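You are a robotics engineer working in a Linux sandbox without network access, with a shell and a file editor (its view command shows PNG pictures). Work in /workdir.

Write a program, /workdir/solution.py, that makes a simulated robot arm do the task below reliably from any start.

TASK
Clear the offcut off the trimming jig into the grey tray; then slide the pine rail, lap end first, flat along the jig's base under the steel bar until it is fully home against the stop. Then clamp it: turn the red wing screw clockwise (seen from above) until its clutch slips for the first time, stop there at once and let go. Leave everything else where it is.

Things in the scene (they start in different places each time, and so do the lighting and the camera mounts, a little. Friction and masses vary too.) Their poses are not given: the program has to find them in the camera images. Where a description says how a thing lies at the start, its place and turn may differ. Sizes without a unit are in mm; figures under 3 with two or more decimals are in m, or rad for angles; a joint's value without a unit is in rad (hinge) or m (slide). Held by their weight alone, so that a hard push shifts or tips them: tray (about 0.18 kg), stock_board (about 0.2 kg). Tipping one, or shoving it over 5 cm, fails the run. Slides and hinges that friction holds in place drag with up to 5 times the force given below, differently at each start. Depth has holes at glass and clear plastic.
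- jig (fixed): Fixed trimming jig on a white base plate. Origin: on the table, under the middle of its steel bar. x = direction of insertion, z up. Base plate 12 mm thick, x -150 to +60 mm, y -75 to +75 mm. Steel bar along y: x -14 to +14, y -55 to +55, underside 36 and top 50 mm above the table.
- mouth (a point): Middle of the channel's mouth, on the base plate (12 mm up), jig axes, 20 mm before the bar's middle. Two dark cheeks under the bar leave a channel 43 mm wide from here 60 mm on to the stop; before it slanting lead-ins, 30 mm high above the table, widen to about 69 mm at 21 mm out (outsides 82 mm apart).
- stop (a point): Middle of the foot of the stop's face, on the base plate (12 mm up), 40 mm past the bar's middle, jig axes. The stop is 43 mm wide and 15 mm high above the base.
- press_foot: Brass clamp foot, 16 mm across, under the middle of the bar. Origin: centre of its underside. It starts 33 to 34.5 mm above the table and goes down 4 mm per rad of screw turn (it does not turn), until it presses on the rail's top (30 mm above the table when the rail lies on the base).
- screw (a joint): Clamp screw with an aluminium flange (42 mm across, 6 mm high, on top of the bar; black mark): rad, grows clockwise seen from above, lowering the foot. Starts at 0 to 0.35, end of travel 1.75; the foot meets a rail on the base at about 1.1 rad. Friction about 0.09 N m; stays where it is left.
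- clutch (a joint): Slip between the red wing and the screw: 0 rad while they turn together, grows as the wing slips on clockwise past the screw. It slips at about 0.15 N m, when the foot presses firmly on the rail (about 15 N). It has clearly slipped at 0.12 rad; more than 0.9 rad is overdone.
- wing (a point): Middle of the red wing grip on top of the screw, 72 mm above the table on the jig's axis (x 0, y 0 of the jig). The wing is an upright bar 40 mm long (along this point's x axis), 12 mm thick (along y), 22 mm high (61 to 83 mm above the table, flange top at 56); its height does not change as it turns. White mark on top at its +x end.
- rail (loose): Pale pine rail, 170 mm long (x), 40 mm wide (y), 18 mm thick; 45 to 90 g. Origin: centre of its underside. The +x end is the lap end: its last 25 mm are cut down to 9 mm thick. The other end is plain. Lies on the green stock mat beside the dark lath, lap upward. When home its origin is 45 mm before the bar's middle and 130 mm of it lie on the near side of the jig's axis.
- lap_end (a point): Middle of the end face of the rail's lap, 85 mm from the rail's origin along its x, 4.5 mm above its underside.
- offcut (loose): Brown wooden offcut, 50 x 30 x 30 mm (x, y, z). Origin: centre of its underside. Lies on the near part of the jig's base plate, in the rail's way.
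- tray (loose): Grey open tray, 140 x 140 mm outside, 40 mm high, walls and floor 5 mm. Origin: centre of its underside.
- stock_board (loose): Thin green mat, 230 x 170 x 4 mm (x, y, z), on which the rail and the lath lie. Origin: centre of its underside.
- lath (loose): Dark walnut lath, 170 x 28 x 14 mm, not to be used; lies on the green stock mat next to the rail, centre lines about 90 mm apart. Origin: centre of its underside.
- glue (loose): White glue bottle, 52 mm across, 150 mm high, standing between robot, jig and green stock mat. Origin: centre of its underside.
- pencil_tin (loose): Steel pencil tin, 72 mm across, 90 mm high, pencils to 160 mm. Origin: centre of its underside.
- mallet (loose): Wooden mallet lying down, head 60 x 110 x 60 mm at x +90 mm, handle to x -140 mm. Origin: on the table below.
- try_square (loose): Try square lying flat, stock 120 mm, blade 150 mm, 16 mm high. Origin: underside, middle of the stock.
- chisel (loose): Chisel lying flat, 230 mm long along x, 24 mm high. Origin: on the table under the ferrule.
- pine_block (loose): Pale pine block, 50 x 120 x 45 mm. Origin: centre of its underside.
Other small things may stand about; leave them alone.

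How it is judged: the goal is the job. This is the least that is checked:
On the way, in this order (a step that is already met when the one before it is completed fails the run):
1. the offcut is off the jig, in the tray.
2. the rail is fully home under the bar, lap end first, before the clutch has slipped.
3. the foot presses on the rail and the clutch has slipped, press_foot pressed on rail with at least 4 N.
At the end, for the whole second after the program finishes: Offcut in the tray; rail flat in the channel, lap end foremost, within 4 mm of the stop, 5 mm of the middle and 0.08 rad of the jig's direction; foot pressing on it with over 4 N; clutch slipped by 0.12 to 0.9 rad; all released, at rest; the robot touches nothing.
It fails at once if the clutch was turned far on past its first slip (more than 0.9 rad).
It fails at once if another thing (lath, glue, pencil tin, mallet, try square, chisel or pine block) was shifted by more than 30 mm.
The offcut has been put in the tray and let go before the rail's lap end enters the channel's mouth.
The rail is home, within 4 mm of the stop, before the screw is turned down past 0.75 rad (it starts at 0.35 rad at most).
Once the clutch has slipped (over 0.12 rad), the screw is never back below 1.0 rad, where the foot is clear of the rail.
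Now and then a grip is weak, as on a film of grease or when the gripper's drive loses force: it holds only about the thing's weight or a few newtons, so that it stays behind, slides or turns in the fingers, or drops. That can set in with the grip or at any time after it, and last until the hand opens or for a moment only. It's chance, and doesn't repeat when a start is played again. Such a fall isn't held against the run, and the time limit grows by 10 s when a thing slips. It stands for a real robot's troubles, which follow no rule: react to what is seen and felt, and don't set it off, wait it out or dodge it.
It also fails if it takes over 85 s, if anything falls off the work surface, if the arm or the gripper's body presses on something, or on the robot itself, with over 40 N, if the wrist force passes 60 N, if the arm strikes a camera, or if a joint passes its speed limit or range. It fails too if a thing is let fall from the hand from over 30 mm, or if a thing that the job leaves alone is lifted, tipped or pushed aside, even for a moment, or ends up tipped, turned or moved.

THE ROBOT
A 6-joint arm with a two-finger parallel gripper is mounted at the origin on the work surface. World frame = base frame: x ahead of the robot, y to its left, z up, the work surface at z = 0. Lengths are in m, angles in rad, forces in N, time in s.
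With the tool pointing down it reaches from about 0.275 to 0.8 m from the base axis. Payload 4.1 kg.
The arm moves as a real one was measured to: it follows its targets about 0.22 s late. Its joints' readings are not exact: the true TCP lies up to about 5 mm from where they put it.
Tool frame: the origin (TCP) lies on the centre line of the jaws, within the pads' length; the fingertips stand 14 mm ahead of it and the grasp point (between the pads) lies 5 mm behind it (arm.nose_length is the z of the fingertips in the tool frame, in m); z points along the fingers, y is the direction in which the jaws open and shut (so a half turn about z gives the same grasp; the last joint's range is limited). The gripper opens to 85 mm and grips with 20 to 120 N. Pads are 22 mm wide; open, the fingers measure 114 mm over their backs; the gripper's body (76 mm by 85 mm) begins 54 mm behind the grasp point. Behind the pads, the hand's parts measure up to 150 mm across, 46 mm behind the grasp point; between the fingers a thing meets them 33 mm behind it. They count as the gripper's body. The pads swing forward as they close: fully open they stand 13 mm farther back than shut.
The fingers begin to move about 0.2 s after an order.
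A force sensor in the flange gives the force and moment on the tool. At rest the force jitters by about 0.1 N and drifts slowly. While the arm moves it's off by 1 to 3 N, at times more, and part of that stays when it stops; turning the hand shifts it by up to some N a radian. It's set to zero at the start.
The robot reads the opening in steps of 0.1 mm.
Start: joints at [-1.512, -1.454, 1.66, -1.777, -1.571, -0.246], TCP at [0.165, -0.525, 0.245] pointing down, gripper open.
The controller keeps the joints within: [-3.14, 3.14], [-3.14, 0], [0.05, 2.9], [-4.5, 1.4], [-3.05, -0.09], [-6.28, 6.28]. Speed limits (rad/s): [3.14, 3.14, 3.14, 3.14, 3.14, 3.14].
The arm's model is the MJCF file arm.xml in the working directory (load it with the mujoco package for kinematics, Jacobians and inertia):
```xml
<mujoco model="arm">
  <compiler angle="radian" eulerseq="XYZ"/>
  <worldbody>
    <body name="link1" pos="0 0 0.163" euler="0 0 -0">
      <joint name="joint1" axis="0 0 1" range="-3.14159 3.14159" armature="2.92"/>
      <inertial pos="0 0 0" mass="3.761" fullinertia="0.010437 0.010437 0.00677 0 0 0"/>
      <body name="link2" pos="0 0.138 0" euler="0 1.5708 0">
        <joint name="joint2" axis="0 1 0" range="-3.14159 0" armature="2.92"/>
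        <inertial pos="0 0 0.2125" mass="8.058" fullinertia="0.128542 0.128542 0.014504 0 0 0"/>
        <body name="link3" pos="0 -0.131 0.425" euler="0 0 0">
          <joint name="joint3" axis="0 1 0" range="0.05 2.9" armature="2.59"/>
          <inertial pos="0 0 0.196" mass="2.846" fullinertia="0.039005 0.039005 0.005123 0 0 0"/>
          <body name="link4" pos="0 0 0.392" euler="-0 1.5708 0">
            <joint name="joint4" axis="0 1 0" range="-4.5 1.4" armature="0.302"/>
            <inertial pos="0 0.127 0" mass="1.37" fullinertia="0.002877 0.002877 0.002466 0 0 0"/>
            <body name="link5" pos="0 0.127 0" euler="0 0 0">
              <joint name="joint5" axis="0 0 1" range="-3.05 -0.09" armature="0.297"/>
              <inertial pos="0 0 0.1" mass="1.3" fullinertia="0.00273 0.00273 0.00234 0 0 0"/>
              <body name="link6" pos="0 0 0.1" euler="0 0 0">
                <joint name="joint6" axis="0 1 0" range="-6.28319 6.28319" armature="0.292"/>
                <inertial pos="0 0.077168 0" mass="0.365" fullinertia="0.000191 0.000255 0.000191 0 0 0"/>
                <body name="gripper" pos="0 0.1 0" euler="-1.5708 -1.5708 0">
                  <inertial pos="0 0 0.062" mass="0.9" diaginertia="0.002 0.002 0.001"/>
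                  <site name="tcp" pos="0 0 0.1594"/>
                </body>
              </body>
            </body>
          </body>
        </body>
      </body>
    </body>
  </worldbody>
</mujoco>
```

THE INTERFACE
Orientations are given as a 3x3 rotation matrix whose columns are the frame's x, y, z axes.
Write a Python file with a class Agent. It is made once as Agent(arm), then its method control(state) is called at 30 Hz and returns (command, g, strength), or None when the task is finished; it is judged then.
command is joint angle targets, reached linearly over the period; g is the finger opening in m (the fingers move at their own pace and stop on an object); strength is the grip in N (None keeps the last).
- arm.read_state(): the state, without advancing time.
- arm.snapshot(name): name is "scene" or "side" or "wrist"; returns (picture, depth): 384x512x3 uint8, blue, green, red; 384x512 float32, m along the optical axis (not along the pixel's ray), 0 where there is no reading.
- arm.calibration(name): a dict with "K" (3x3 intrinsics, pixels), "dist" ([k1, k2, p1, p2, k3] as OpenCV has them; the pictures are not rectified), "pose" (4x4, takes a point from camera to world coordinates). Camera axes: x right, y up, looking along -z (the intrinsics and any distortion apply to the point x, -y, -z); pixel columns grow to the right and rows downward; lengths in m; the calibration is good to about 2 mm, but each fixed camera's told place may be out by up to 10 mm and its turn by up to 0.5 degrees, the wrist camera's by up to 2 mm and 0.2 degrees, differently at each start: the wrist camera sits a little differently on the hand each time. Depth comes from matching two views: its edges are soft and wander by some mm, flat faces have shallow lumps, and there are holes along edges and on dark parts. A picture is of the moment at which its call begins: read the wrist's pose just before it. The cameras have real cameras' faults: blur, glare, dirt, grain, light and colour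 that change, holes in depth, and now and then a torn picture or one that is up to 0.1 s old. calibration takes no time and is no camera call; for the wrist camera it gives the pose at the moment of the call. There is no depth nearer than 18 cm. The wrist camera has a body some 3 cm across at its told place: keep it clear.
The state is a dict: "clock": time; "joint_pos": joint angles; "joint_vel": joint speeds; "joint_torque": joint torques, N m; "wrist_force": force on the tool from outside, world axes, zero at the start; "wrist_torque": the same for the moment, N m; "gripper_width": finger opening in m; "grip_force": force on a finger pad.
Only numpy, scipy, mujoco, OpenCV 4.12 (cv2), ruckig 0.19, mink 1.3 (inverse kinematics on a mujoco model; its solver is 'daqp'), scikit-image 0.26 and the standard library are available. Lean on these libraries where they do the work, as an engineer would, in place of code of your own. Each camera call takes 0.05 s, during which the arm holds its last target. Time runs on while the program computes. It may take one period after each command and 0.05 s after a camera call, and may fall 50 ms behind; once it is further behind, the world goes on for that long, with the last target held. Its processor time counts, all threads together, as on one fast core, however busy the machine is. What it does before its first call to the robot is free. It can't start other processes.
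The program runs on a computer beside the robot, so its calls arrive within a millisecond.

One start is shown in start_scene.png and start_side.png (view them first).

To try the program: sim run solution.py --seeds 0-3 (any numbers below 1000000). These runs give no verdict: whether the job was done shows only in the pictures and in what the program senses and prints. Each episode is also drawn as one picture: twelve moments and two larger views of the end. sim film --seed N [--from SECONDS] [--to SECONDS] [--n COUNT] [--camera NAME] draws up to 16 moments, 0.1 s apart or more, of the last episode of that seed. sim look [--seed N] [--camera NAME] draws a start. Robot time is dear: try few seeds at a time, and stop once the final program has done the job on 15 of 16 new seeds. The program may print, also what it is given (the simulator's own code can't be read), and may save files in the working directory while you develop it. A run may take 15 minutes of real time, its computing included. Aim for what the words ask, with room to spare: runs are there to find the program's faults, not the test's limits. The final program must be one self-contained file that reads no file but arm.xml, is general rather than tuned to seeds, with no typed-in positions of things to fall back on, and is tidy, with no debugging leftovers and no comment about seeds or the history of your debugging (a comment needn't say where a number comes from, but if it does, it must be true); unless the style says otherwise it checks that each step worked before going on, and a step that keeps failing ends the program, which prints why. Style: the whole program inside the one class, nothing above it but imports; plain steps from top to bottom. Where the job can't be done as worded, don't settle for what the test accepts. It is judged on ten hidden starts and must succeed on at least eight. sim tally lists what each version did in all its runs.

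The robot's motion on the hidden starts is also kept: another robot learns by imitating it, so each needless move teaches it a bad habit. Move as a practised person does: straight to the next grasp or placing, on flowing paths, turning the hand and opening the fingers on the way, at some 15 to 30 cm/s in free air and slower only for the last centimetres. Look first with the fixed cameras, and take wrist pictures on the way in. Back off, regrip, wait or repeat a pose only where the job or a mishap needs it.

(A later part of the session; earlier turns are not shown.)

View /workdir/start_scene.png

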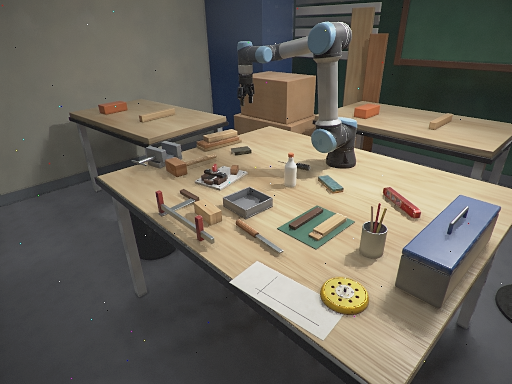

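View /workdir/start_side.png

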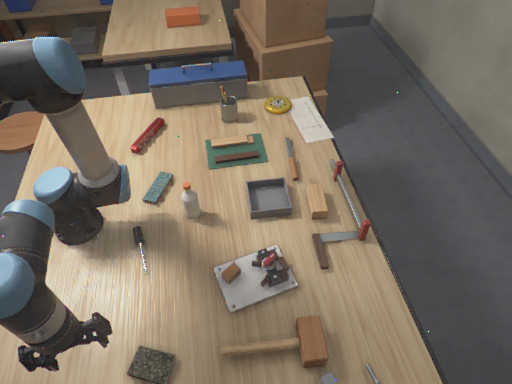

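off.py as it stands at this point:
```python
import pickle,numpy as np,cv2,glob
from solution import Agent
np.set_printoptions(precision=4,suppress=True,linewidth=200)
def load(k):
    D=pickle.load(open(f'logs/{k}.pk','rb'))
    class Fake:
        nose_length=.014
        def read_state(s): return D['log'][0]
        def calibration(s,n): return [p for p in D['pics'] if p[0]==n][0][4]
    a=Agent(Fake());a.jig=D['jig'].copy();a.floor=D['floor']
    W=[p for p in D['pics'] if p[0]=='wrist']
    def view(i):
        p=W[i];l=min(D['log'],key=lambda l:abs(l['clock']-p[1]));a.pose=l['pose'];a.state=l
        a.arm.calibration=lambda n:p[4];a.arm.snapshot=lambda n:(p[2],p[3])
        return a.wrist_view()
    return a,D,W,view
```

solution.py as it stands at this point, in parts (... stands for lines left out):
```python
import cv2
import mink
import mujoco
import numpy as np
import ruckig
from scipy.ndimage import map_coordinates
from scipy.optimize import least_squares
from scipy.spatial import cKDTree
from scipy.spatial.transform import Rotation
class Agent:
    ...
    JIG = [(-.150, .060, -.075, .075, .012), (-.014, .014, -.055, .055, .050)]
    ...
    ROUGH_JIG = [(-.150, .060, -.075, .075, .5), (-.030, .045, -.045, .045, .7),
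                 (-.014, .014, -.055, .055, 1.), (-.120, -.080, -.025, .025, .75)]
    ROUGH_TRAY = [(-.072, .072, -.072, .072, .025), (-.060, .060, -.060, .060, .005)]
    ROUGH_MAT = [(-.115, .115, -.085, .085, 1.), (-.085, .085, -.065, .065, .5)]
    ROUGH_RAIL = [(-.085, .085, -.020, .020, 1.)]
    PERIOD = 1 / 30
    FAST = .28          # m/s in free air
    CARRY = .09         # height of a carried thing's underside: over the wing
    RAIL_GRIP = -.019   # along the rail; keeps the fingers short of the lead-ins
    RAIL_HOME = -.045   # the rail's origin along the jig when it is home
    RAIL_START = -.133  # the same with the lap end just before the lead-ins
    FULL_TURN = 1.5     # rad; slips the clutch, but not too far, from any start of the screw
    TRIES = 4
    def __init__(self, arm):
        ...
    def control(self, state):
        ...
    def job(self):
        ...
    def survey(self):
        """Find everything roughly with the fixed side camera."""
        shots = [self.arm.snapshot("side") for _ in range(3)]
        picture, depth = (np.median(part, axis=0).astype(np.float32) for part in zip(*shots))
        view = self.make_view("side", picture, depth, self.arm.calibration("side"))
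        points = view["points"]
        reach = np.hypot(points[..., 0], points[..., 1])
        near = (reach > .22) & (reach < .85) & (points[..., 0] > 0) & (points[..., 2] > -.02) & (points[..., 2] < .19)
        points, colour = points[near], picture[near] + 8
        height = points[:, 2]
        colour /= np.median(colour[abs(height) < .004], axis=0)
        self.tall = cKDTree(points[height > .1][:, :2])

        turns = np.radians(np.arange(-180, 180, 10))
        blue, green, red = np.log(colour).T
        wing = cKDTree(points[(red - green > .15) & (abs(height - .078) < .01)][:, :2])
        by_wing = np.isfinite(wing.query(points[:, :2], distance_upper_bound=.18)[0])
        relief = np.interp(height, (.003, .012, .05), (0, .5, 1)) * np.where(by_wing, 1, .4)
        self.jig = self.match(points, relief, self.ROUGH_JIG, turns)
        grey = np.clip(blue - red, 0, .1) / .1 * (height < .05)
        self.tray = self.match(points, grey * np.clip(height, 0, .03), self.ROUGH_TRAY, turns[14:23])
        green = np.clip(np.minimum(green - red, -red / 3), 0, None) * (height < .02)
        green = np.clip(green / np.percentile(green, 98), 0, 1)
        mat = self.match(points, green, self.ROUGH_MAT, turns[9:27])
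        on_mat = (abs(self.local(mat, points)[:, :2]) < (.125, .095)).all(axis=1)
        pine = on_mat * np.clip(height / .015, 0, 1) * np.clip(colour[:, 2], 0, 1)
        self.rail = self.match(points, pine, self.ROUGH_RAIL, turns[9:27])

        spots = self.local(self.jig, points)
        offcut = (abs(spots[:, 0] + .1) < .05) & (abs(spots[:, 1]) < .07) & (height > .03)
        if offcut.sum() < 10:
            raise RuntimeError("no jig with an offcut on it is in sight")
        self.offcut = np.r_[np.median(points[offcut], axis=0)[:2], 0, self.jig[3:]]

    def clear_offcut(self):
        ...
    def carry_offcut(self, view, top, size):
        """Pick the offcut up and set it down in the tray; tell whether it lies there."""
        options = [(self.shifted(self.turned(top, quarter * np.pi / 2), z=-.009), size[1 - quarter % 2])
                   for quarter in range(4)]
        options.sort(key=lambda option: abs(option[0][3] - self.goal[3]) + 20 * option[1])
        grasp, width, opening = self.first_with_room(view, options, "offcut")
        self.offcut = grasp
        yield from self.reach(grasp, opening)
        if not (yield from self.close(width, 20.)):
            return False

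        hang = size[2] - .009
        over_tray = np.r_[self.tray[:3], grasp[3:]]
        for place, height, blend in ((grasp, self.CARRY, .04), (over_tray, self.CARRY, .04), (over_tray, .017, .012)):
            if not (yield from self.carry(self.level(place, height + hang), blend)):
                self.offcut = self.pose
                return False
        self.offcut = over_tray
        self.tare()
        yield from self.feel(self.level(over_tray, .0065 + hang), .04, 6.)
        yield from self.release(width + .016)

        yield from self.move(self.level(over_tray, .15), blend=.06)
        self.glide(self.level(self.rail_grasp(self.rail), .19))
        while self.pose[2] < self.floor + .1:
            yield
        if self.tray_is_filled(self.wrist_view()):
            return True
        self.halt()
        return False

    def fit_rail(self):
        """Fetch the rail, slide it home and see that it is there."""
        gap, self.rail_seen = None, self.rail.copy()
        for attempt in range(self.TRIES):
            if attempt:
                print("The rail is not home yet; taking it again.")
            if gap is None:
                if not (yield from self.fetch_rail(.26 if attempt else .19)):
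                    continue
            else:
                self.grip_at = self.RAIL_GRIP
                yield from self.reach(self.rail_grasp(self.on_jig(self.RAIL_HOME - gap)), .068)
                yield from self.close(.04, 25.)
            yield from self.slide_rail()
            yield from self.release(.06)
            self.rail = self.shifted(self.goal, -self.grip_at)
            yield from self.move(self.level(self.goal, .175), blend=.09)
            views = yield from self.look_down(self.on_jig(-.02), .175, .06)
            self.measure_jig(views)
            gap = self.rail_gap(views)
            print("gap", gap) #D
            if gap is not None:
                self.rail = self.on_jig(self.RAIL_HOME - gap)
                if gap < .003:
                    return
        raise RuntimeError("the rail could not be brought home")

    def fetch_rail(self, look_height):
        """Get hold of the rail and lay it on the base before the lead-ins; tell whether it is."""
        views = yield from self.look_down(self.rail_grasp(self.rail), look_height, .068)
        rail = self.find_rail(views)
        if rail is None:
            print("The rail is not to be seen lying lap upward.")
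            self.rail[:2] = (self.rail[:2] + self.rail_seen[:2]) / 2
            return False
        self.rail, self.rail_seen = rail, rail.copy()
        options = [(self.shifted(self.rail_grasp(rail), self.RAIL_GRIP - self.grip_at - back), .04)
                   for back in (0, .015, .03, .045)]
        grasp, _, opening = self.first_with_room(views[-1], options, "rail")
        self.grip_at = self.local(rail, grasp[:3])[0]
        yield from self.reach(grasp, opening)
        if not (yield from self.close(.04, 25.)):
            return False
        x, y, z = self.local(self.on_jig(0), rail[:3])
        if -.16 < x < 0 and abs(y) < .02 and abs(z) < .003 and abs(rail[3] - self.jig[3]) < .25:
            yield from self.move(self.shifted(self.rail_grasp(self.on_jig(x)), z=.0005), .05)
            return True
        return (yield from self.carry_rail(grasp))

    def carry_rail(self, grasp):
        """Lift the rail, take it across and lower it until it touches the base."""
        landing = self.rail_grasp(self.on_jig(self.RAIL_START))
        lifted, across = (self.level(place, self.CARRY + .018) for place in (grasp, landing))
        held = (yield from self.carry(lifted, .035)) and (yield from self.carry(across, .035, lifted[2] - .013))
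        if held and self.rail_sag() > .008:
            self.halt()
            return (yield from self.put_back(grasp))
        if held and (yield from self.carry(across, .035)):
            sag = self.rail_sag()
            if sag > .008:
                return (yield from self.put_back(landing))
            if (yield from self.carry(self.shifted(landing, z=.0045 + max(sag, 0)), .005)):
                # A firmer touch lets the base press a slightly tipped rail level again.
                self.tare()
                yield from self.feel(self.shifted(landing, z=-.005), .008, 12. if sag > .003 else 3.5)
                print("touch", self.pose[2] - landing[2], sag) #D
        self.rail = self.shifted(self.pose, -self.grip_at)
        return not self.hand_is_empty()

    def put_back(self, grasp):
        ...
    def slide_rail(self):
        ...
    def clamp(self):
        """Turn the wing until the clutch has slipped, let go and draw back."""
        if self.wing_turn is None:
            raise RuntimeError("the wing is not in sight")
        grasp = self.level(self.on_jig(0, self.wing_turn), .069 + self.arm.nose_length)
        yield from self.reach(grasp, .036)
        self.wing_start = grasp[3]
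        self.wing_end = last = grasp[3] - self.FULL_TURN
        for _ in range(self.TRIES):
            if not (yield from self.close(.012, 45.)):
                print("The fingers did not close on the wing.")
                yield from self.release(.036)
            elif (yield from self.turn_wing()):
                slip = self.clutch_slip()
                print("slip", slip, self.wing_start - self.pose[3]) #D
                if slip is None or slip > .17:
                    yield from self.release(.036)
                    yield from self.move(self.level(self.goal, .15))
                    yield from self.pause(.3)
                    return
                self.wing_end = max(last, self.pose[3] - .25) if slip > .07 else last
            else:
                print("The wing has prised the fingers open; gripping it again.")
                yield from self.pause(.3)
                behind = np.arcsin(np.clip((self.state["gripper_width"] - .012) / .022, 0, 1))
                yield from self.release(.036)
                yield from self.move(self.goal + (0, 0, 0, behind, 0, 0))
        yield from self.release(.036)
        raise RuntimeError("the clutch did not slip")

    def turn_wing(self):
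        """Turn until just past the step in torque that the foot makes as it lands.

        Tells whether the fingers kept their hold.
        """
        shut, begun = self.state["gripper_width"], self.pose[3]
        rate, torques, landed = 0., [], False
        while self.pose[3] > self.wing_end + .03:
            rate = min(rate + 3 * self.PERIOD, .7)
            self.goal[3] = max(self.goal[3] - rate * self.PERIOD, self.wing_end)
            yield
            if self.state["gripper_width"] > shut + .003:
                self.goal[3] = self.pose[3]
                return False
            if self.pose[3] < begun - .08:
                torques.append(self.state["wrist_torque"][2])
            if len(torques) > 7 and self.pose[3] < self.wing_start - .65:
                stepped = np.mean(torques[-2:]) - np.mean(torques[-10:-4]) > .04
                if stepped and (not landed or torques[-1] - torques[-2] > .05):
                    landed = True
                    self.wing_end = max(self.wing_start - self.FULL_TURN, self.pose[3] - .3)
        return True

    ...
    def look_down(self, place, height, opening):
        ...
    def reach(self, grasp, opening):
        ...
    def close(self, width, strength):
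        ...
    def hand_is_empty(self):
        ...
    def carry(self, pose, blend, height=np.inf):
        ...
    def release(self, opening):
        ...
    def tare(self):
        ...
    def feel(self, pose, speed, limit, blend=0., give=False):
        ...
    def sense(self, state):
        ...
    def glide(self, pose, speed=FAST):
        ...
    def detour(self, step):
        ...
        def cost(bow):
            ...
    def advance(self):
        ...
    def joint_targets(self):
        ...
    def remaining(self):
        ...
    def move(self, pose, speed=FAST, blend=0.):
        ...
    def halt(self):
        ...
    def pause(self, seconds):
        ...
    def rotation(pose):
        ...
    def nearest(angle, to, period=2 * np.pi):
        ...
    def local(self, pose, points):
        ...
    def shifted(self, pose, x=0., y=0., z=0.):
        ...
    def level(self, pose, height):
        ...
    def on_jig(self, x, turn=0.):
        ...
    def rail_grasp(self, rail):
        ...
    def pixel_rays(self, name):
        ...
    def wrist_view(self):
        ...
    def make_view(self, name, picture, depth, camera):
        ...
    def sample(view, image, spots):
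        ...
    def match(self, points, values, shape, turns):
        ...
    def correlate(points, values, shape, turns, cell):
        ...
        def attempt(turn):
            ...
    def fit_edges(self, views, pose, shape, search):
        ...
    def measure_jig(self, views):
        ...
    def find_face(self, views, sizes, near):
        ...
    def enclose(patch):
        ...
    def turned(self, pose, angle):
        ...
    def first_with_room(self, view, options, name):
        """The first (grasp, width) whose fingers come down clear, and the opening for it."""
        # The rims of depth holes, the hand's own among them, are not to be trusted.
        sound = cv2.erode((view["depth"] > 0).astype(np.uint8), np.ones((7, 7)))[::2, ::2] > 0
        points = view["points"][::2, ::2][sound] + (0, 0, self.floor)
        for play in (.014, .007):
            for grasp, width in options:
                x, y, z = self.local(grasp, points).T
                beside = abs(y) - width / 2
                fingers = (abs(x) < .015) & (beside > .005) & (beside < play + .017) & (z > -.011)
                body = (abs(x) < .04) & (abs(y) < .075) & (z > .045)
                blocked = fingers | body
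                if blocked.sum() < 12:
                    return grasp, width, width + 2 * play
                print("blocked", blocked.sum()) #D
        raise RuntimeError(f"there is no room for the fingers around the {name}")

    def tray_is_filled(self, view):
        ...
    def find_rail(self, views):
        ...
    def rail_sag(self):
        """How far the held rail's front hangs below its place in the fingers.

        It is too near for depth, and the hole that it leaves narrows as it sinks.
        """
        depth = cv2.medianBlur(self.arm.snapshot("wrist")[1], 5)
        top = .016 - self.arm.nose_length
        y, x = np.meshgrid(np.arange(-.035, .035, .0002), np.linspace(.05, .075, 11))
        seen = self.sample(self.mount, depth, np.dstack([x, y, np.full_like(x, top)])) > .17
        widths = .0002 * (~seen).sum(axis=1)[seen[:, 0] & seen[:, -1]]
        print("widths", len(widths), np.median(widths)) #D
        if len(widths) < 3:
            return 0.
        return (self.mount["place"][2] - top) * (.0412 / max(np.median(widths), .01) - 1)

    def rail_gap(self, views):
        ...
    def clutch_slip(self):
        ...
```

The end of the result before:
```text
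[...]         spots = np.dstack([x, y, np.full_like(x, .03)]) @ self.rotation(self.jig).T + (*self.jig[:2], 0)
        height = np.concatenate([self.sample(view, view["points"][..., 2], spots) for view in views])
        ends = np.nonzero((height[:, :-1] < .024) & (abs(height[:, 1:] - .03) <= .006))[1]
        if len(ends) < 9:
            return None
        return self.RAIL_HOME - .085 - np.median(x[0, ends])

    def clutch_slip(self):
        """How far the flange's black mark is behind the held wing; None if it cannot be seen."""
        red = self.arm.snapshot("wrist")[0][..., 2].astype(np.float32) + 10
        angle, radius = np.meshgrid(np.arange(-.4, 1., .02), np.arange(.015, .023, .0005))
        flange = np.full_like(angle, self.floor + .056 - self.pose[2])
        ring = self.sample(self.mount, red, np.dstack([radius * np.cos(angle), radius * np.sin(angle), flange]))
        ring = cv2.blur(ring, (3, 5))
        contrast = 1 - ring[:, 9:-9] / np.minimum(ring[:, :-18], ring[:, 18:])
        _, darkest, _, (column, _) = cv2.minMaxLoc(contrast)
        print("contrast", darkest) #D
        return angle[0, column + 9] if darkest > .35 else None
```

```bash
cd /workdir; cat > t5.py <<'E'
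from off import *
a,D,W,view=load('0.4967');o=[]
for i in (-7,-4,-1):
    v=view(len(W)+i)
    h=cv2.applyColorMap(np.clip(np.nan_to_num(v['points'][...,2]+.005)/.08*255,0,255).astype('u1'),cv2.COLORMAP_TURBO)
    o.append(np.vstack([v['picture'],h]))
cv2.imwrite('a.png',np.hstack(o))
E
python t5.py
```

View /workdir/a.png

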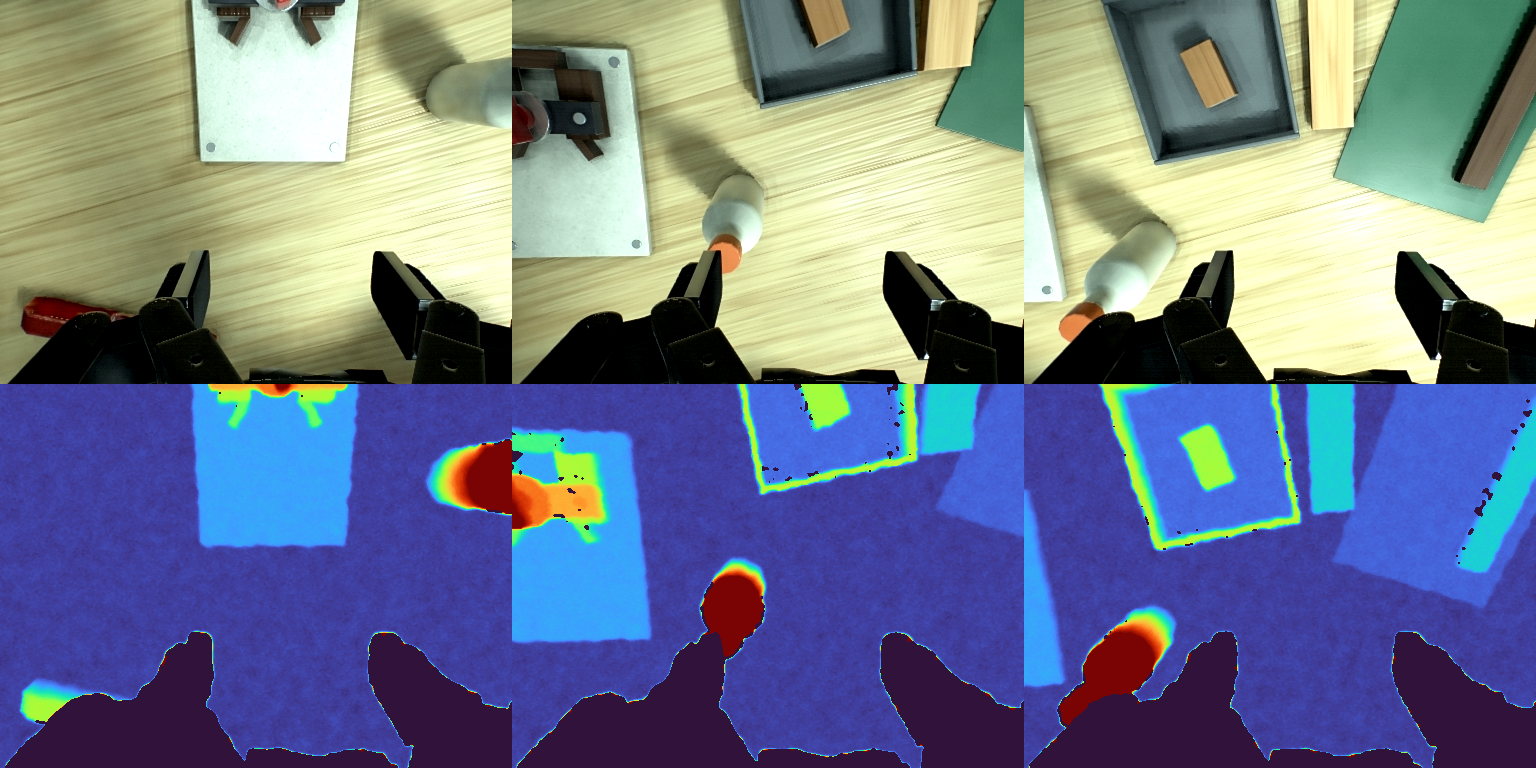

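```bash
cd /workdir; python - <<'E'
s=open('solution.py').read()
def cut(a,b,new):
    global s
    i=s.index(a);j=s.index(b,i) if b else len(s);s=s[:i]+new+s[j:]
def rep(a,b):
    global s
    assert a in s,a; s=s.replace(a,b)
rep("TRIES = 4","TRIES = 5")
rep("self.fetch_rail(.26 if attempt else .19)","self.fetch_rail(searching=attempt > 0)")
rep("def fetch_rail(self, look_height):","def fetch_rail(self, searching):")
rep('''        views = yield from self.look_down(self.rail_grasp(self.rail), look_height, .068)
''','''        ahead, height = (.03, .26) if searching else (0, .19)
        views = yield from self.look_down(self.shifted(self.rail_grasp(self.rail), ahead), height, .068)
''')
rep("            self.rail[:2] = (self.rail[:2] + self.rail_seen[:2]) / 2\n",
"            self.rail[:2] = (self.rail[:2] + self.shifted(self.rail_seen, .06)[:2]) / 2\n")
rep("        gap, self.rail_seen = None, self.rail.copy()\n","        gap = None\n        self.rail_seen = self.rail.copy()  # a search leads back towards this place\n")
rep('''        reach = np.hypot(points[..., 0], points[..., 1])
        near = (reach > .22) & (reach < .85) & (points[..., 0] > 0) & (points[..., 2] > -.02) & (points[..., 2] < .19)
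''','''        x, y, z = points.transpose(2, 0, 1)
        near = (x > 0) & (np.hypot(x, y) > .22) & (np.hypot(x, y) < .85) & (z > -.02) & (z < .19)
''')
rep('''        for place, height, blend in ((grasp, self.CARRY, .04), (over_tray, self.CARRY, .04), (over_tray, .017, .012)):
''','''        route = (grasp, self.CARRY, .04), (over_tray, self.CARRY, .04), (over_tray, .017, .012)
        for place, height, blend in route:
''')
rep('''        held = (yield from self.carry(lifted, .035)) and (yield from self.carry(across, .035, lifted[2] - .013))
''','''        held = yield from self.carry(lifted, .035)
        if held:
            held = yield from self.carry(across, .035, height=lifted[2] - .013)
''')
rep('''        return (self.mount["place"][2] - top) * (.0412 / max(np.median(widths), .01) - 1)''',
'''        level_width = .0412  # the hole is a little wider than the rail
        return (self.mount["place"][2] - top) * (level_width / max(np.median(widths), .01) - 1)''')
cut("        self.wing_start = grasp[3]","    def turn_wing",'''        self.wing_start = grasp[3]
        self.wing_end = last = grasp[3] - self.FULL_TURN
        self.foot_landed = slipped = False
        for _ in range(self.TRIES):
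            if not (yield from self.close(.012, 45.)):
                print("The fingers did not close on the wing.")
                yield from self.release(.036)
            elif (yield from self.turn_wing()):
                slip = self.clutch_slip()
                print("slip", slip, self.wing_start - self.pose[3]) #D
                slipped = self.foot_landed if slip is None else slip > .17
                if slipped or self.wing_end <= last:
                    break
                self.wing_end = max(last, self.pose[3] - .25) if slip > .07 else last
            else:
                print("The wing has prised the fingers open; gripping it again.")
                yield from self.pause(.3)
                behind = np.arctan(max(self.state["gripper_width"] - .012, 0) / .022)
                yield from self.release(.036)
                yield from self.move(self.goal + (0, 0, 0, behind, 0, 0))
        yield from self.release(.036)
        yield from self.move(self.level(self.goal, .15))
        yield from self.pause(.3)
        if not slipped:
            raise RuntimeError("the clutch was neither seen nor felt to slip")

''')
rep("                    landed = True\n","                    self.foot_landed = landed = True\n")
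rep('''        """Find everything roughly with the fixed side camera."""''','''        """Find the jig, tray, rail, offcut and tall obstacles roughly with the fixed side camera."""''')
open('dev.py','w').write(s)
s=''.join(l for l in s.splitlines(True) if not l.rstrip().endswith('#D'))
s=s.replace('''                blocked = fingers | body
                if blocked.sum() < 12:''','''                if (fingers | body).sum() < 12:''')
open('solution.py','w').write(s)
E
sed -n '/def put_back/,/# -.*geometry/p' solution.py; sim run solution.py --seeds 100-107
```

```text
    def put_back(self, grasp):
        """Set down a rail that has tipped in the fingers, and let go of it."""
        print("The rail has tipped in the fingers; setting it down.")
        if (yield from self.carry(self.level(grasp, self.CARRY + .018), .002)):
            self.tare()
            if not (yield from self.feel(self.shifted(grasp, z=.02), .06, 12., blend=.003)):
                yield from self.feel(self.shifted(grasp, z=.001), .02, 12.)
        self.rail = self.shifted(self.pose, -self.grip_at)
        yield from self.release(.068)
        return False

    def slide_rail(self):
        """Push the rail along the base until the stop is felt."""
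        home = self.rail_grasp(self.on_jig(self.RAIL_HOME))
        home[2] = self.goal[2]
        if not (yield from self.feel(self.shifted(home, -.005), .06, 16., blend=.002, give=True)):
            yield from self.feel(self.shifted(self.goal, .01), .01, 10., give=True)

    def clamp(self):
        """Turn the wing until the clutch has slipped, let go and draw back."""
        if self.wing_turn is None:
            raise RuntimeError("the wing is not in sight")
        grasp = self.level(self.on_jig(0, self.wing_turn), .069 + self.arm.nose_length)
        yield from self.reach(grasp, .036)
        self.wing_start = grasp[3]
        self.wing_end = last = grasp[3] - self.FULL_TURN
        self.foot_landed = slipped = False
        for _ in range(self.TRIES):
            if not (yield from self.close(.012, 45.)):
                print("The fingers did not close on the wing.")
                yield from self.release(.036)
            elif (yield from self.turn_wing()):
                slip = self.clutch_slip()
                slipped = self.foot_landed if slip is None else slip > .17
                if slipped or self.wing_end <= last:
                    break
                self.wing_end = max(last, self.pose[3] - .25) if slip > .07 else last
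            else:
                print("The wing has prised the fingers open; gripping it again.")
                yield from self.pause(.3)
                behind = np.arctan(max(self.state["gripper_width"] - .012, 0) / .022)
                yield from self.release(.036)
                yield from self.move(self.goal + (0, 0, 0, behind, 0, 0))
        yield from self.release(.036)
        yield from self.move(self.level(self.goal, .15))
        yield from self.pause(.3)
        if not slipped:
            raise RuntimeError("the clutch was neither seen nor felt to slip")

    def turn_wing(self):
        """Turn until just past the step in torque that the foot makes as it lands.

        Tells whether the fingers kept their hold.
        """
        shut, begun = self.state["gripper_width"], self.pose[3]
        rate, torques, landed = 0., [], False
        while self.pose[3] > self.wing_end + .03:
            rate = min(rate + 3 * self.PERIOD, .7)
            self.goal[3] = max(self.goal[3] - rate * self.PERIOD, self.wing_end)
            yield
            if self.state["gripper_width"] > shut + .003:
                self.goal[3] = self.pose[3]
                return False
            if self.pose[3] < begun - .08:
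                torques.append(self.state["wrist_torque"][2])
            if len(torques) > 7 and self.pose[3] < self.wing_start - .65:
                stepped = np.mean(torques[-2:]) - np.mean(torques[-10:-4]) > .04
                if stepped and (not landed or torques[-1] - torques[-2] > .05):
                    self.foot_landed = landed = True
                    self.wing_end = max(self.wing_start - self.FULL_TURN, self.pose[3] - .3)
        return True

    # ------------------------------------------------------------------- skills

    def look_down(self, place, height, opening):
        """Travel to above a place and look at it on the way down."""
        self.opening = opening
        if self.goal[2] < self.floor + .09:
            yield from self.move(self.level(self.goal, .15), blend=.06)
        yield from self.move(self.level(place, height), blend=.01)
        self.glide(self.level(place, height - .028), .04)
        while (np.hypot(*self.velocity[:2]) > .012 or abs(self.velocity[3]) > .06
               or not -.05 < self.velocity[2] < .005):
            yield
        views = []
        for _ in range(3):
            views.append(self.wrist_view())
            yield
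        # On the way down a late picture shows the table too low.
        self.floor = max(view["floor"] for view in views)
        return views

    def reach(self, grasp, opening):
        """Bring the open fingers down around a thing."""
        self.opening = opening
        yield from self.move(self.shifted(grasp, z=.05), blend=.03)
        yield from self.move(self.shifted(grasp, z=.02), .2, blend=.012)
        self.tare()
        if (yield from self.feel(grasp, .08, 15.)):
            print("The fingers touched something on the way down.")
        self.tare()

    def close(self, width, strength):
        """Close the fingers, anew if they feel slack; tell whether they stopped at this width."""
        self.held_width, self.strength = width, strength
        for attempt in range(2):
            if attempt:
                print("The grip feels slack; closing again.")
                yield from self.release(width + .016)
            self.opening = 0.
            for _ in range(30):
                before = self.state["gripper_width"]
                yield
                if abs(self.state["gripper_width"] - before) < .0002 and before < width + .005:
                    break
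            yield from self.pause(.07)
            if abs(self.state["gripper_width"] - width) > .005:
                return False
            if self.state["grip_force"] > .4 * strength:
                break
        return True

    def hand_is_empty(self):
        """Whether the fingers have closed on nothing since they took hold."""
        return self.opening == 0 and self.state["gripper_width"] < self.held_width - .006

    def carry(self, pose, blend, height=np.inf):
        """Move with a load to near a pose, or up to a height; stop and tell if the load is lost."""
        self.glide(pose)
        while self.remaining() > blend and self.pose[2] < height:
            yield
            if self.hand_is_empty():
                print("The load has slipped out of the fingers.")
                self.halt()
                return False
        return True

    def release(self, opening):
        self.opening = opening
        for _ in range(30):
            yield
            if self.state["gripper_width"] > opening - .008:
                return
        raise RuntimeError("the fingers do not open")

    def tare(self):
        self.unloaded = self.load

    def feel(self, pose, speed, limit, blend=0., give=False):
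        """Move until a force resists or the load is lost, and tell whether the move was cut short.

        With `give`, the hand yields to the channel's walls and floor.
        """
        way = pose[:3] - self.goal[:3]
        way /= np.linalg.norm(way) + 1e-9
        self.glide(pose, speed)
        while self.remaining() > blend or (not blend and np.linalg.norm(self.velocity[:3]) > .25 * speed):
            yield
            force, twist = np.split(self.load - self.unloaded, [3])
            if -force @ way > limit or self.hand_is_empty():
                self.strokes = []
                self.goal = self.pose.copy()
                self.goal[:3] -= way * speed * .04
                return True
            if give:
                aside = .008 * (twist[0] - np.clip(twist[0], -.06, .06))
                up = 6e-5 * max(force[2] - 3, 0)
                self.goal = self.shifted(self.goal, 0, aside * self.PERIOD, up * self.PERIOD)
        return False

    # ------------------------------------------------------------------- motion

    def sense(self, state):
        self.measured.update(state["joint_pos"])
        tool = self.measured.get_transform_frame_to_world("tcp", "site").as_matrix()
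        pose = np.r_[tool[:3, 3], Rotation.from_matrix(tool[:3, :3] @ self.tool_axes).as_euler("ZYX")]
        load = np.r_[state["wrist_force"], state["wrist_torque"][2]]
        if self.state is not None:
            pose[3] = self.nearest(pose[3], self.pose[3])
            self.velocity = (pose - self.pose) / max(state["clock"] - self.state["clock"], self.PERIOD)
            load = .6 * load + .4 * self.load
        self.state, self.pose, self.load = state, pose, load

    def glide(self, pose, speed=FAST):
        """Start a smooth stroke to a pose; it overlaps with those still under way."""
        step = pose - self.goal
        length = max(np.linalg.norm(step[:3]), .2 * abs(step[3:]).max())
        if length < 1e-5:
            return
        limits = ruckig.InputParameter(1)
        limits.target_position = [length]
        limits.max_velocity, limits.max_acceleration, limits.max_jerk = [speed], [.9], [6.]
        profile = ruckig.Trajectory(1)
        ruckig.Ruckig(1).calculate(limits, profile)
        self.strokes.append(dict(step=step, bow=self.detour(step), length=length,
                                 profile=profile, time=0., done=0.))
        self.goal = np.array(pose)

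    def detour(self, step):
        """The least sideways bow that keeps the hand and its load off tall things."""
        run = np.hypot(*step[:2])
        if run < .1 or self.goal[2] + min(step[2], 0) > .2:
            return np.zeros(6)
        side = np.r_[-step[1], step[0], 0, 0, 0, 0] / run
        done = np.linspace(0, 1, 21)[:, None]
        path = self.goal[:2] + done * step[:2]

        def cost(bow):
            room = self.tall.query(path + 4 * done * (1 - done) * bow * side[:2])[0]
            return np.maximum(.115 - room, 0).sum() + .05 * abs(bow)
        return side * min(np.linspace(-.16, .16, 17), key=cost)

    def advance(self):
        self.target = self.goal.copy()
        for stroke in self.strokes:
            stroke["time"] = min(stroke["time"] + self.PERIOD, stroke["profile"].duration)
            done = stroke["done"] = stroke["profile"].at_time(stroke["time"])[0][0] / stroke["length"]
            self.target += (1 - done) * (4 * done * stroke["bow"] - stroke["step"])
        self.strokes = [s for s in self.strokes if s["time"] < s["profile"].duration]

    def joint_targets(self):
        turn = mink.SO3.from_matrix(self.rotation(self.target) @ self.tool_axes)
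        self.task.set_target(mink.SE3.from_rotation_and_translation(turn, self.target[:3]))
        for _ in range(2):
            change = mink.solve_ik(self.planned, [self.task], 1., "daqp", 1e-6, limits=self.limits)
            self.planned.integrate_inplace(np.clip(change, -.04, .04), 1.)
        return self.planned.q.copy()

    def remaining(self):
        return sum((1 - stroke["done"]) * stroke["length"] for stroke in self.strokes)

    def move(self, pose, speed=FAST, blend=0.):
        self.glide(pose, speed)
        while self.remaining() > blend:
            yield

    def halt(self):
        """Give up the strokes under way, and sink no further."""
        self.strokes = []
        self.goal = self.target.copy()
        self.goal[2] = max(self.target[2], self.pose[2])

    def pause(self, seconds):
        for _ in range(round(seconds / self.PERIOD)):
            yield

    # ----------------------------------------------------------------- geometry
seed 100: ran (29.62 s, 0.35 s of it while the program computed)
  peaks (forces smoothed over 0.04 s; joint_speed as a share of its limit): {'wrist_N': 18.34, 'joint_speed': 0.39}
  printed:
    Done: offcut in the tray, rail home and clamped.
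seed 101: ran (28.52 s, 0.42 s of it while the program computed)
  peaks (forces smoothed over 0.04 s; joint_speed as a share of its limit): {'wrist_N': 18.67, 'joint_speed': 0.29}
  printed:
    Done: offcut in the tray, rail home and clamped.
seed 102: ran (29.53 s, 0.33 s of it while the program computed)
  peaks (forces smoothed over 0.04 s; joint_speed as a share of its limit): {'wrist_N': 27.55, 'joint_speed': 0.29}
  printed:
    Done: offcut in the tray, rail home and clamped.
seed 103: ran (28.22 s, 0.38 s of it while the program computed)
  peaks (forces smoothed over 0.04 s; joint_speed as a share of its limit): {'wrist_N': 24.14, 'joint_speed': 0.32}
  printed:
    Done: offcut in the tray, rail home and clamped.
seed 104: ran (30.37 s, 0.37 s of it while the program computed)
  peaks (forces smoothed over 0.04 s; joint_speed as a share of its limit): {'wrist_N': 15.99, 'joint_speed': 0.35}
  printed:
    Done: offcut in the tray, rail home and clamped.
seed 105: ran (29.31 s, 0.31 s of it while the program computed)
  peaks (forces smoothed over 0.04 s; joint_speed as a share of its limit): {'wrist_N': 20.67, 'joint_speed': 0.27}
  printed:
    Done: offcut in the tray, rail home and clamped.
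seed 106: ran (28.58 s, 0.35 s of it while the program computed)
  peaks (forces smoothed over 0.04 s; joint_speed as a share of its limit): {'wrist_N': 17.85, 'joint_speed': 0.31}
  printed:
    Done: offcut in the tray, rail home and clamped.
seed 107: ran (29.87 s, 0.34 s of it while the program computed)
  peaks (forces smoothed over 0.04 s; joint_speed as a share of its limit): {'wrist_N': 22.27, 'joint_speed': 0.33}
  printed:
    Done: offcut in the tray, rail home and clamped.
seed 100 drawn, picture: /workdir/pics/film_51_100.png
seed 101 drawn, picture: /workdir/pics/film_51_101.png
seed 102 drawn, picture: /workdir/pics/film_51_102.png
seed 103 drawn, picture: /workdir/pics/film_51_103.png
seed 104 drawn, picture: /workdir/pics/film_51_104.png
seed 105 drawn, picture: /workdir/pics/film_51_105.png
seed 106 drawn, picture: /workdir/pics/film_51_106.png
seed 107 drawn, picture: /workdir/pics/film_51_107.png
8 run
```

```bash
cd /workdir; cat > mont.py <<'E'
import cv2,numpy as np,sys
o=[]
for f in sys.argv[1:]:
    im=cv2.imread(f);a=im[:225,:300];b=im[450:675,900:1200]
    d=np.clip(cv2.absdiff(a,b).astype(int)*3,0,255).astype('u1')[70:200,70:260]
    o.append(np.hstack([cv2.resize(im[675:,:600],(440,330)),cv2.resize(im[755:1085,720:1050],(330,330)),cv2.resize(d,(230,330))]))
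cv2.imwrite('a.png',np.vstack([np.hstack(o[i:i+2]) for i in range(0,len(o),2)]))
E
python mont.py pics/film_51_10*.png
cat > t6.py <<'E'
from off import *
from scipy.spatial import cKDTree
for f in sorted(glob.glob('logs/*.pk')):
    a,D,W,view=load(f[5:-3]);S=[p for p in D['pics'] if p[0]=='side']
    v=a.make_view('side',S[0][2],S[0][3],S[0][4]);P=v['points'].reshape(-1,3)
    m=(P[:,2]>.11)&(P[:,2]<.16)&(P[:,0]>.27)&(P[:,0]<.5)&(abs(P[:,1])<.2);g=np.median(P[m],0)
    Q=np.array([l['pose'] for l in D['log']]);Q=Q[Q[:,2]<.18]
    print(f,g,'closest TCP to glue axis %.3f'%np.hypot(*(Q[:,:2]-g[:2]).T).min())
E
python t6.py
```

View /workdir/a.png

```text
logs/0.4680.pk [0.4283 0.0323 0.1322] closest TCP to glue axis 0.144
logs/0.4690.pk [ 0.3982 -0.0267  0.1265] closest TCP to glue axis 0.133
logs/0.4691.pk [0.3475 0.021  0.1254] closest TCP to glue axis 0.119
logs/0.4856.pk [ 0.3717 -0.0132  0.1237] closest TCP to glue axis 0.138
logs/0.4870.pk [ 0.3693 -0.0255  0.1296] closest TCP to glue axis 0.129
logs/0.4885.pk [0.3848 0.0481 0.1242] closest TCP to glue axis 0.132
logs/0.4967.pk [0.3747 0.0066 0.128 ] closest TCP to glue axis 0.138
logs/0.5009.pk [0.402  0.0083 0.128 ] closest TCP to glue axis 0.138
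logs/0.5020.pk [ 0.3566 -0.0238  0.1285] closest TCP to glue axis 0.138
logs/0.5036.pk [ 0.3972 -0.0143  0.1244] closest TCP to glue axis 0.143
logs/0.5053.pk [0.3995 0.0017 0.1267] closest TCP to glue axis 0.143
```

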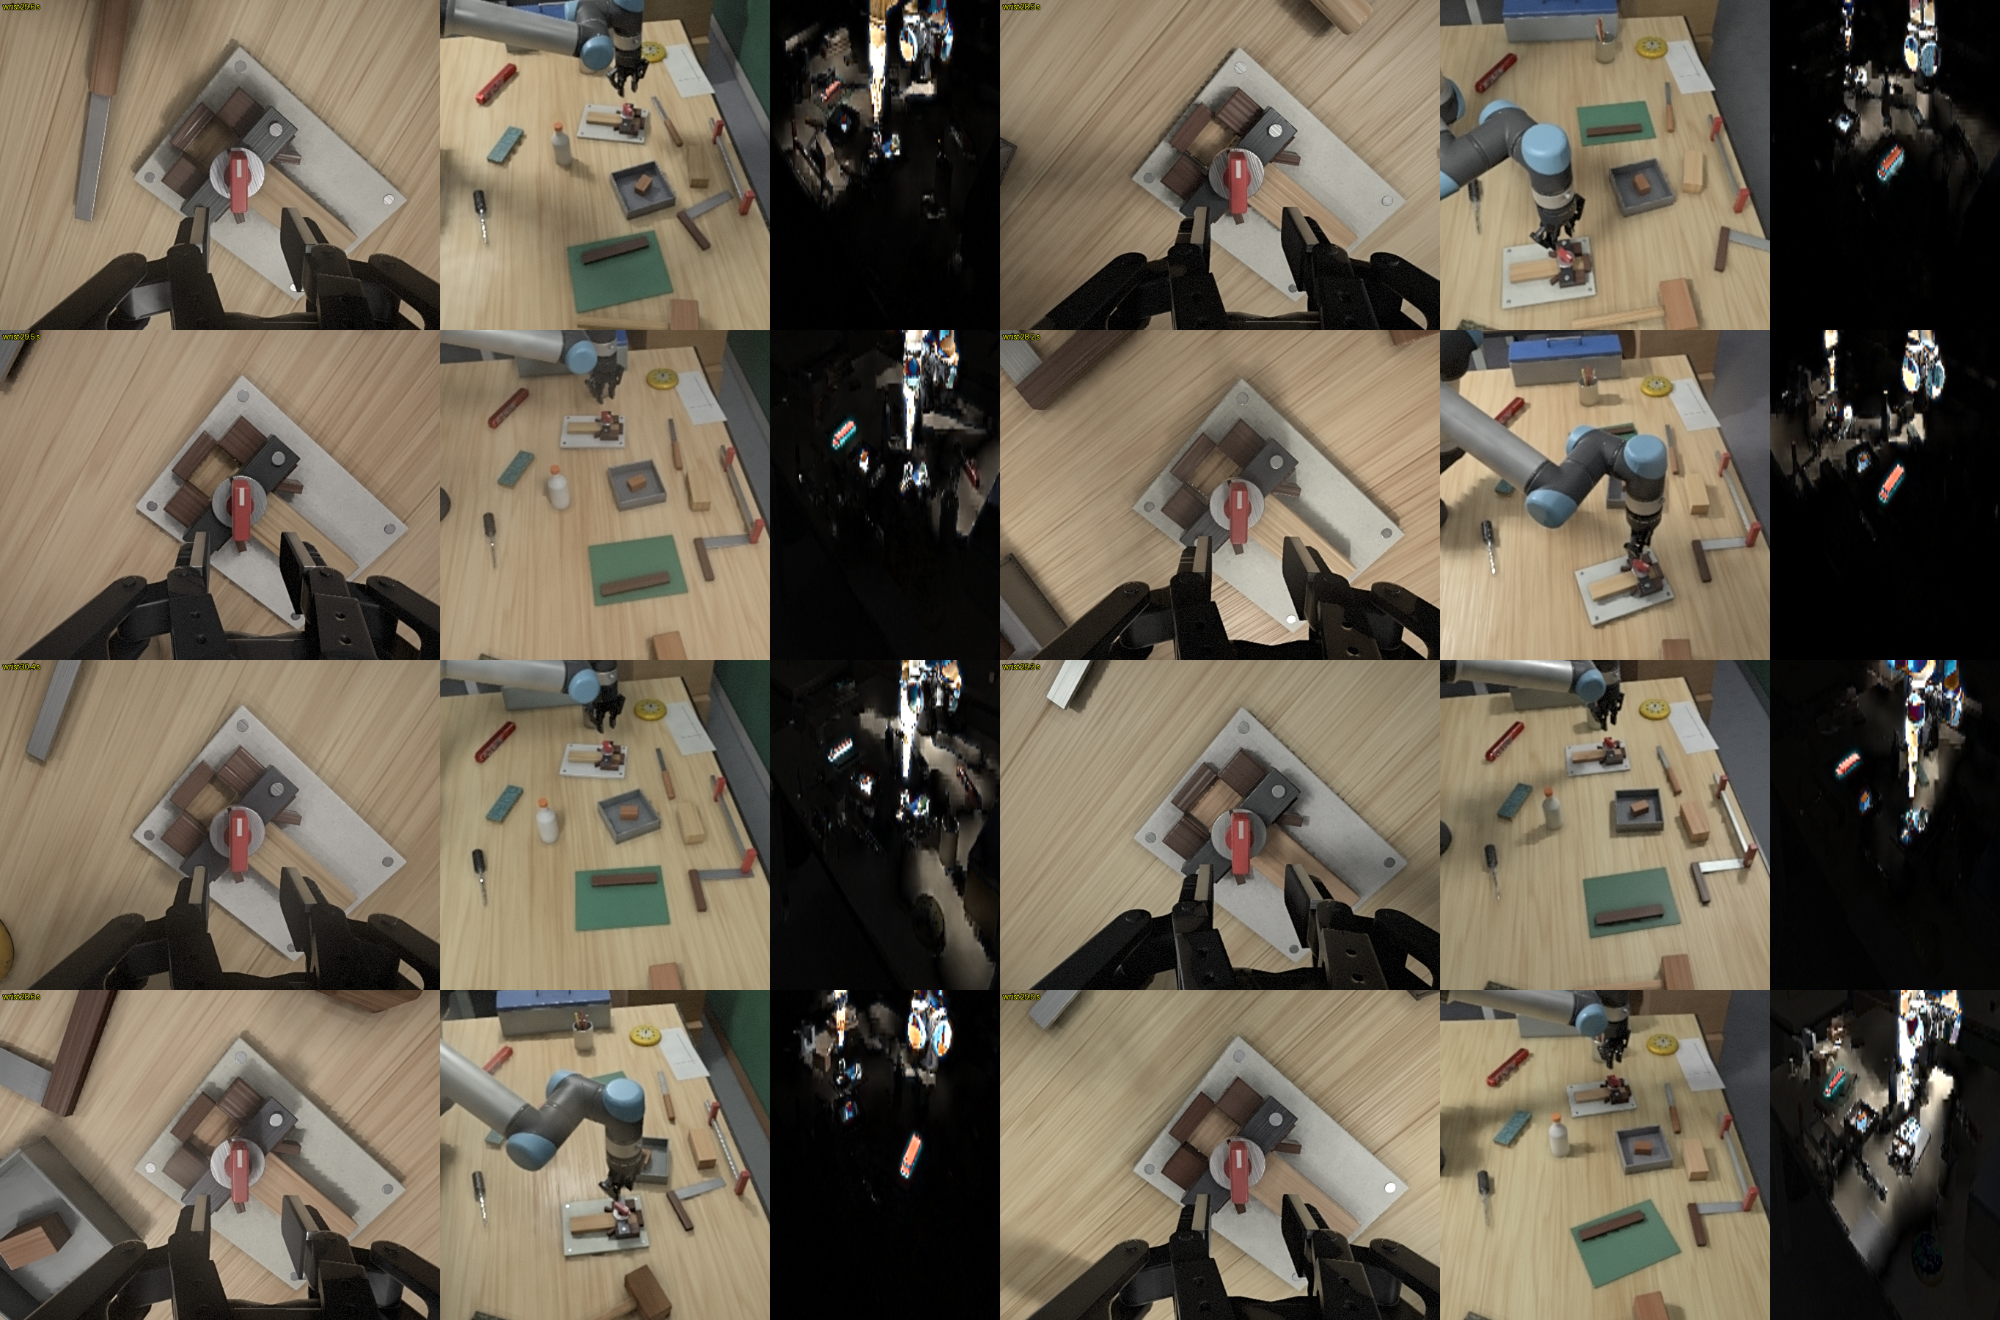

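```bash
cd /workdir; sim run solution.py --seeds 108-115 | tee out.txt | grep -v drawn; python mont.py $(grep -o '/workdir/pics/[^ ]*png' out.txt)
```

View /workdir/a.png

```text
seed 108: ran (30.88 s, 0.38 s of it while the program computed)
  peaks (forces smoothed over 0.04 s; joint_speed as a share of its limit): {'wrist_N': 19.23, 'joint_speed': 0.38}
  printed:
    Done: offcut in the tray, rail home and clamped.
seed 109: ran (27.97 s, 0.37 s of it while the program computed)
  peaks (forces smoothed over 0.04 s; joint_speed as a share of its limit): {'wrist_N': 24.88, 'joint_speed': 0.22}
  printed:
    Done: offcut in the tray, rail home and clamped.
seed 110: ran (33.18 s, 0.37 s of it while the program computed)
  peaks (forces smoothed over 0.04 s; joint_speed as a share of its limit): {'wrist_N': 29.27, 'joint_speed': 0.31}
  printed:
    The rail has tipped in the fingers; setting it down.
    The rail is not home yet; taking it again.
    Done: offcut in the tray, rail home and clamped.
seed 111: ran (28.83 s, 0.4 s of it while the program computed)
  peaks (forces smoothed over 0.04 s; joint_speed as a share of its limit): {'wrist_N': 17.69, 'joint_speed': 0.27}
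  printed:
    Done: offcut in the tray, rail home and clamped.
seed 112: ran (30.47 s, 0.34 s of it while the program computed)
  peaks (forces smoothed over 0.04 s; joint_speed as a share of its limit): {'wrist_N': 18.81, 'joint_speed': 0.35}
  printed:
    Done: offcut in the tray, rail home and clamped.
seed 113: ran (28.47 s, 0.33 s of it while the program computed)
  peaks (forces smoothed over 0.04 s; joint_speed as a share of its limit): {'wrist_N': 31.71, 'joint_speed': 0.29}
  printed:
    Done: offcut in the tray, rail home and clamped.
seed 114: ran (28.41 s, 0.44 s of it while the program computed)
  peaks (forces smoothed over 0.04 s; joint_speed as a share of its limit): {'wrist_N': 18.92, 'joint_speed': 0.32}
  printed:
    Done: offcut in the tray, rail home and clamped.
seed 115: ran (28.58 s, 0.38 s of it while the program computed)
  peaks (forces smoothed over 0.04 s; joint_speed as a share of its limit): {'wrist_N': 23.28, 'joint_speed': 0.22}
  printed:
    Done: offcut in the tray, rail home and clamped.
8 run
```

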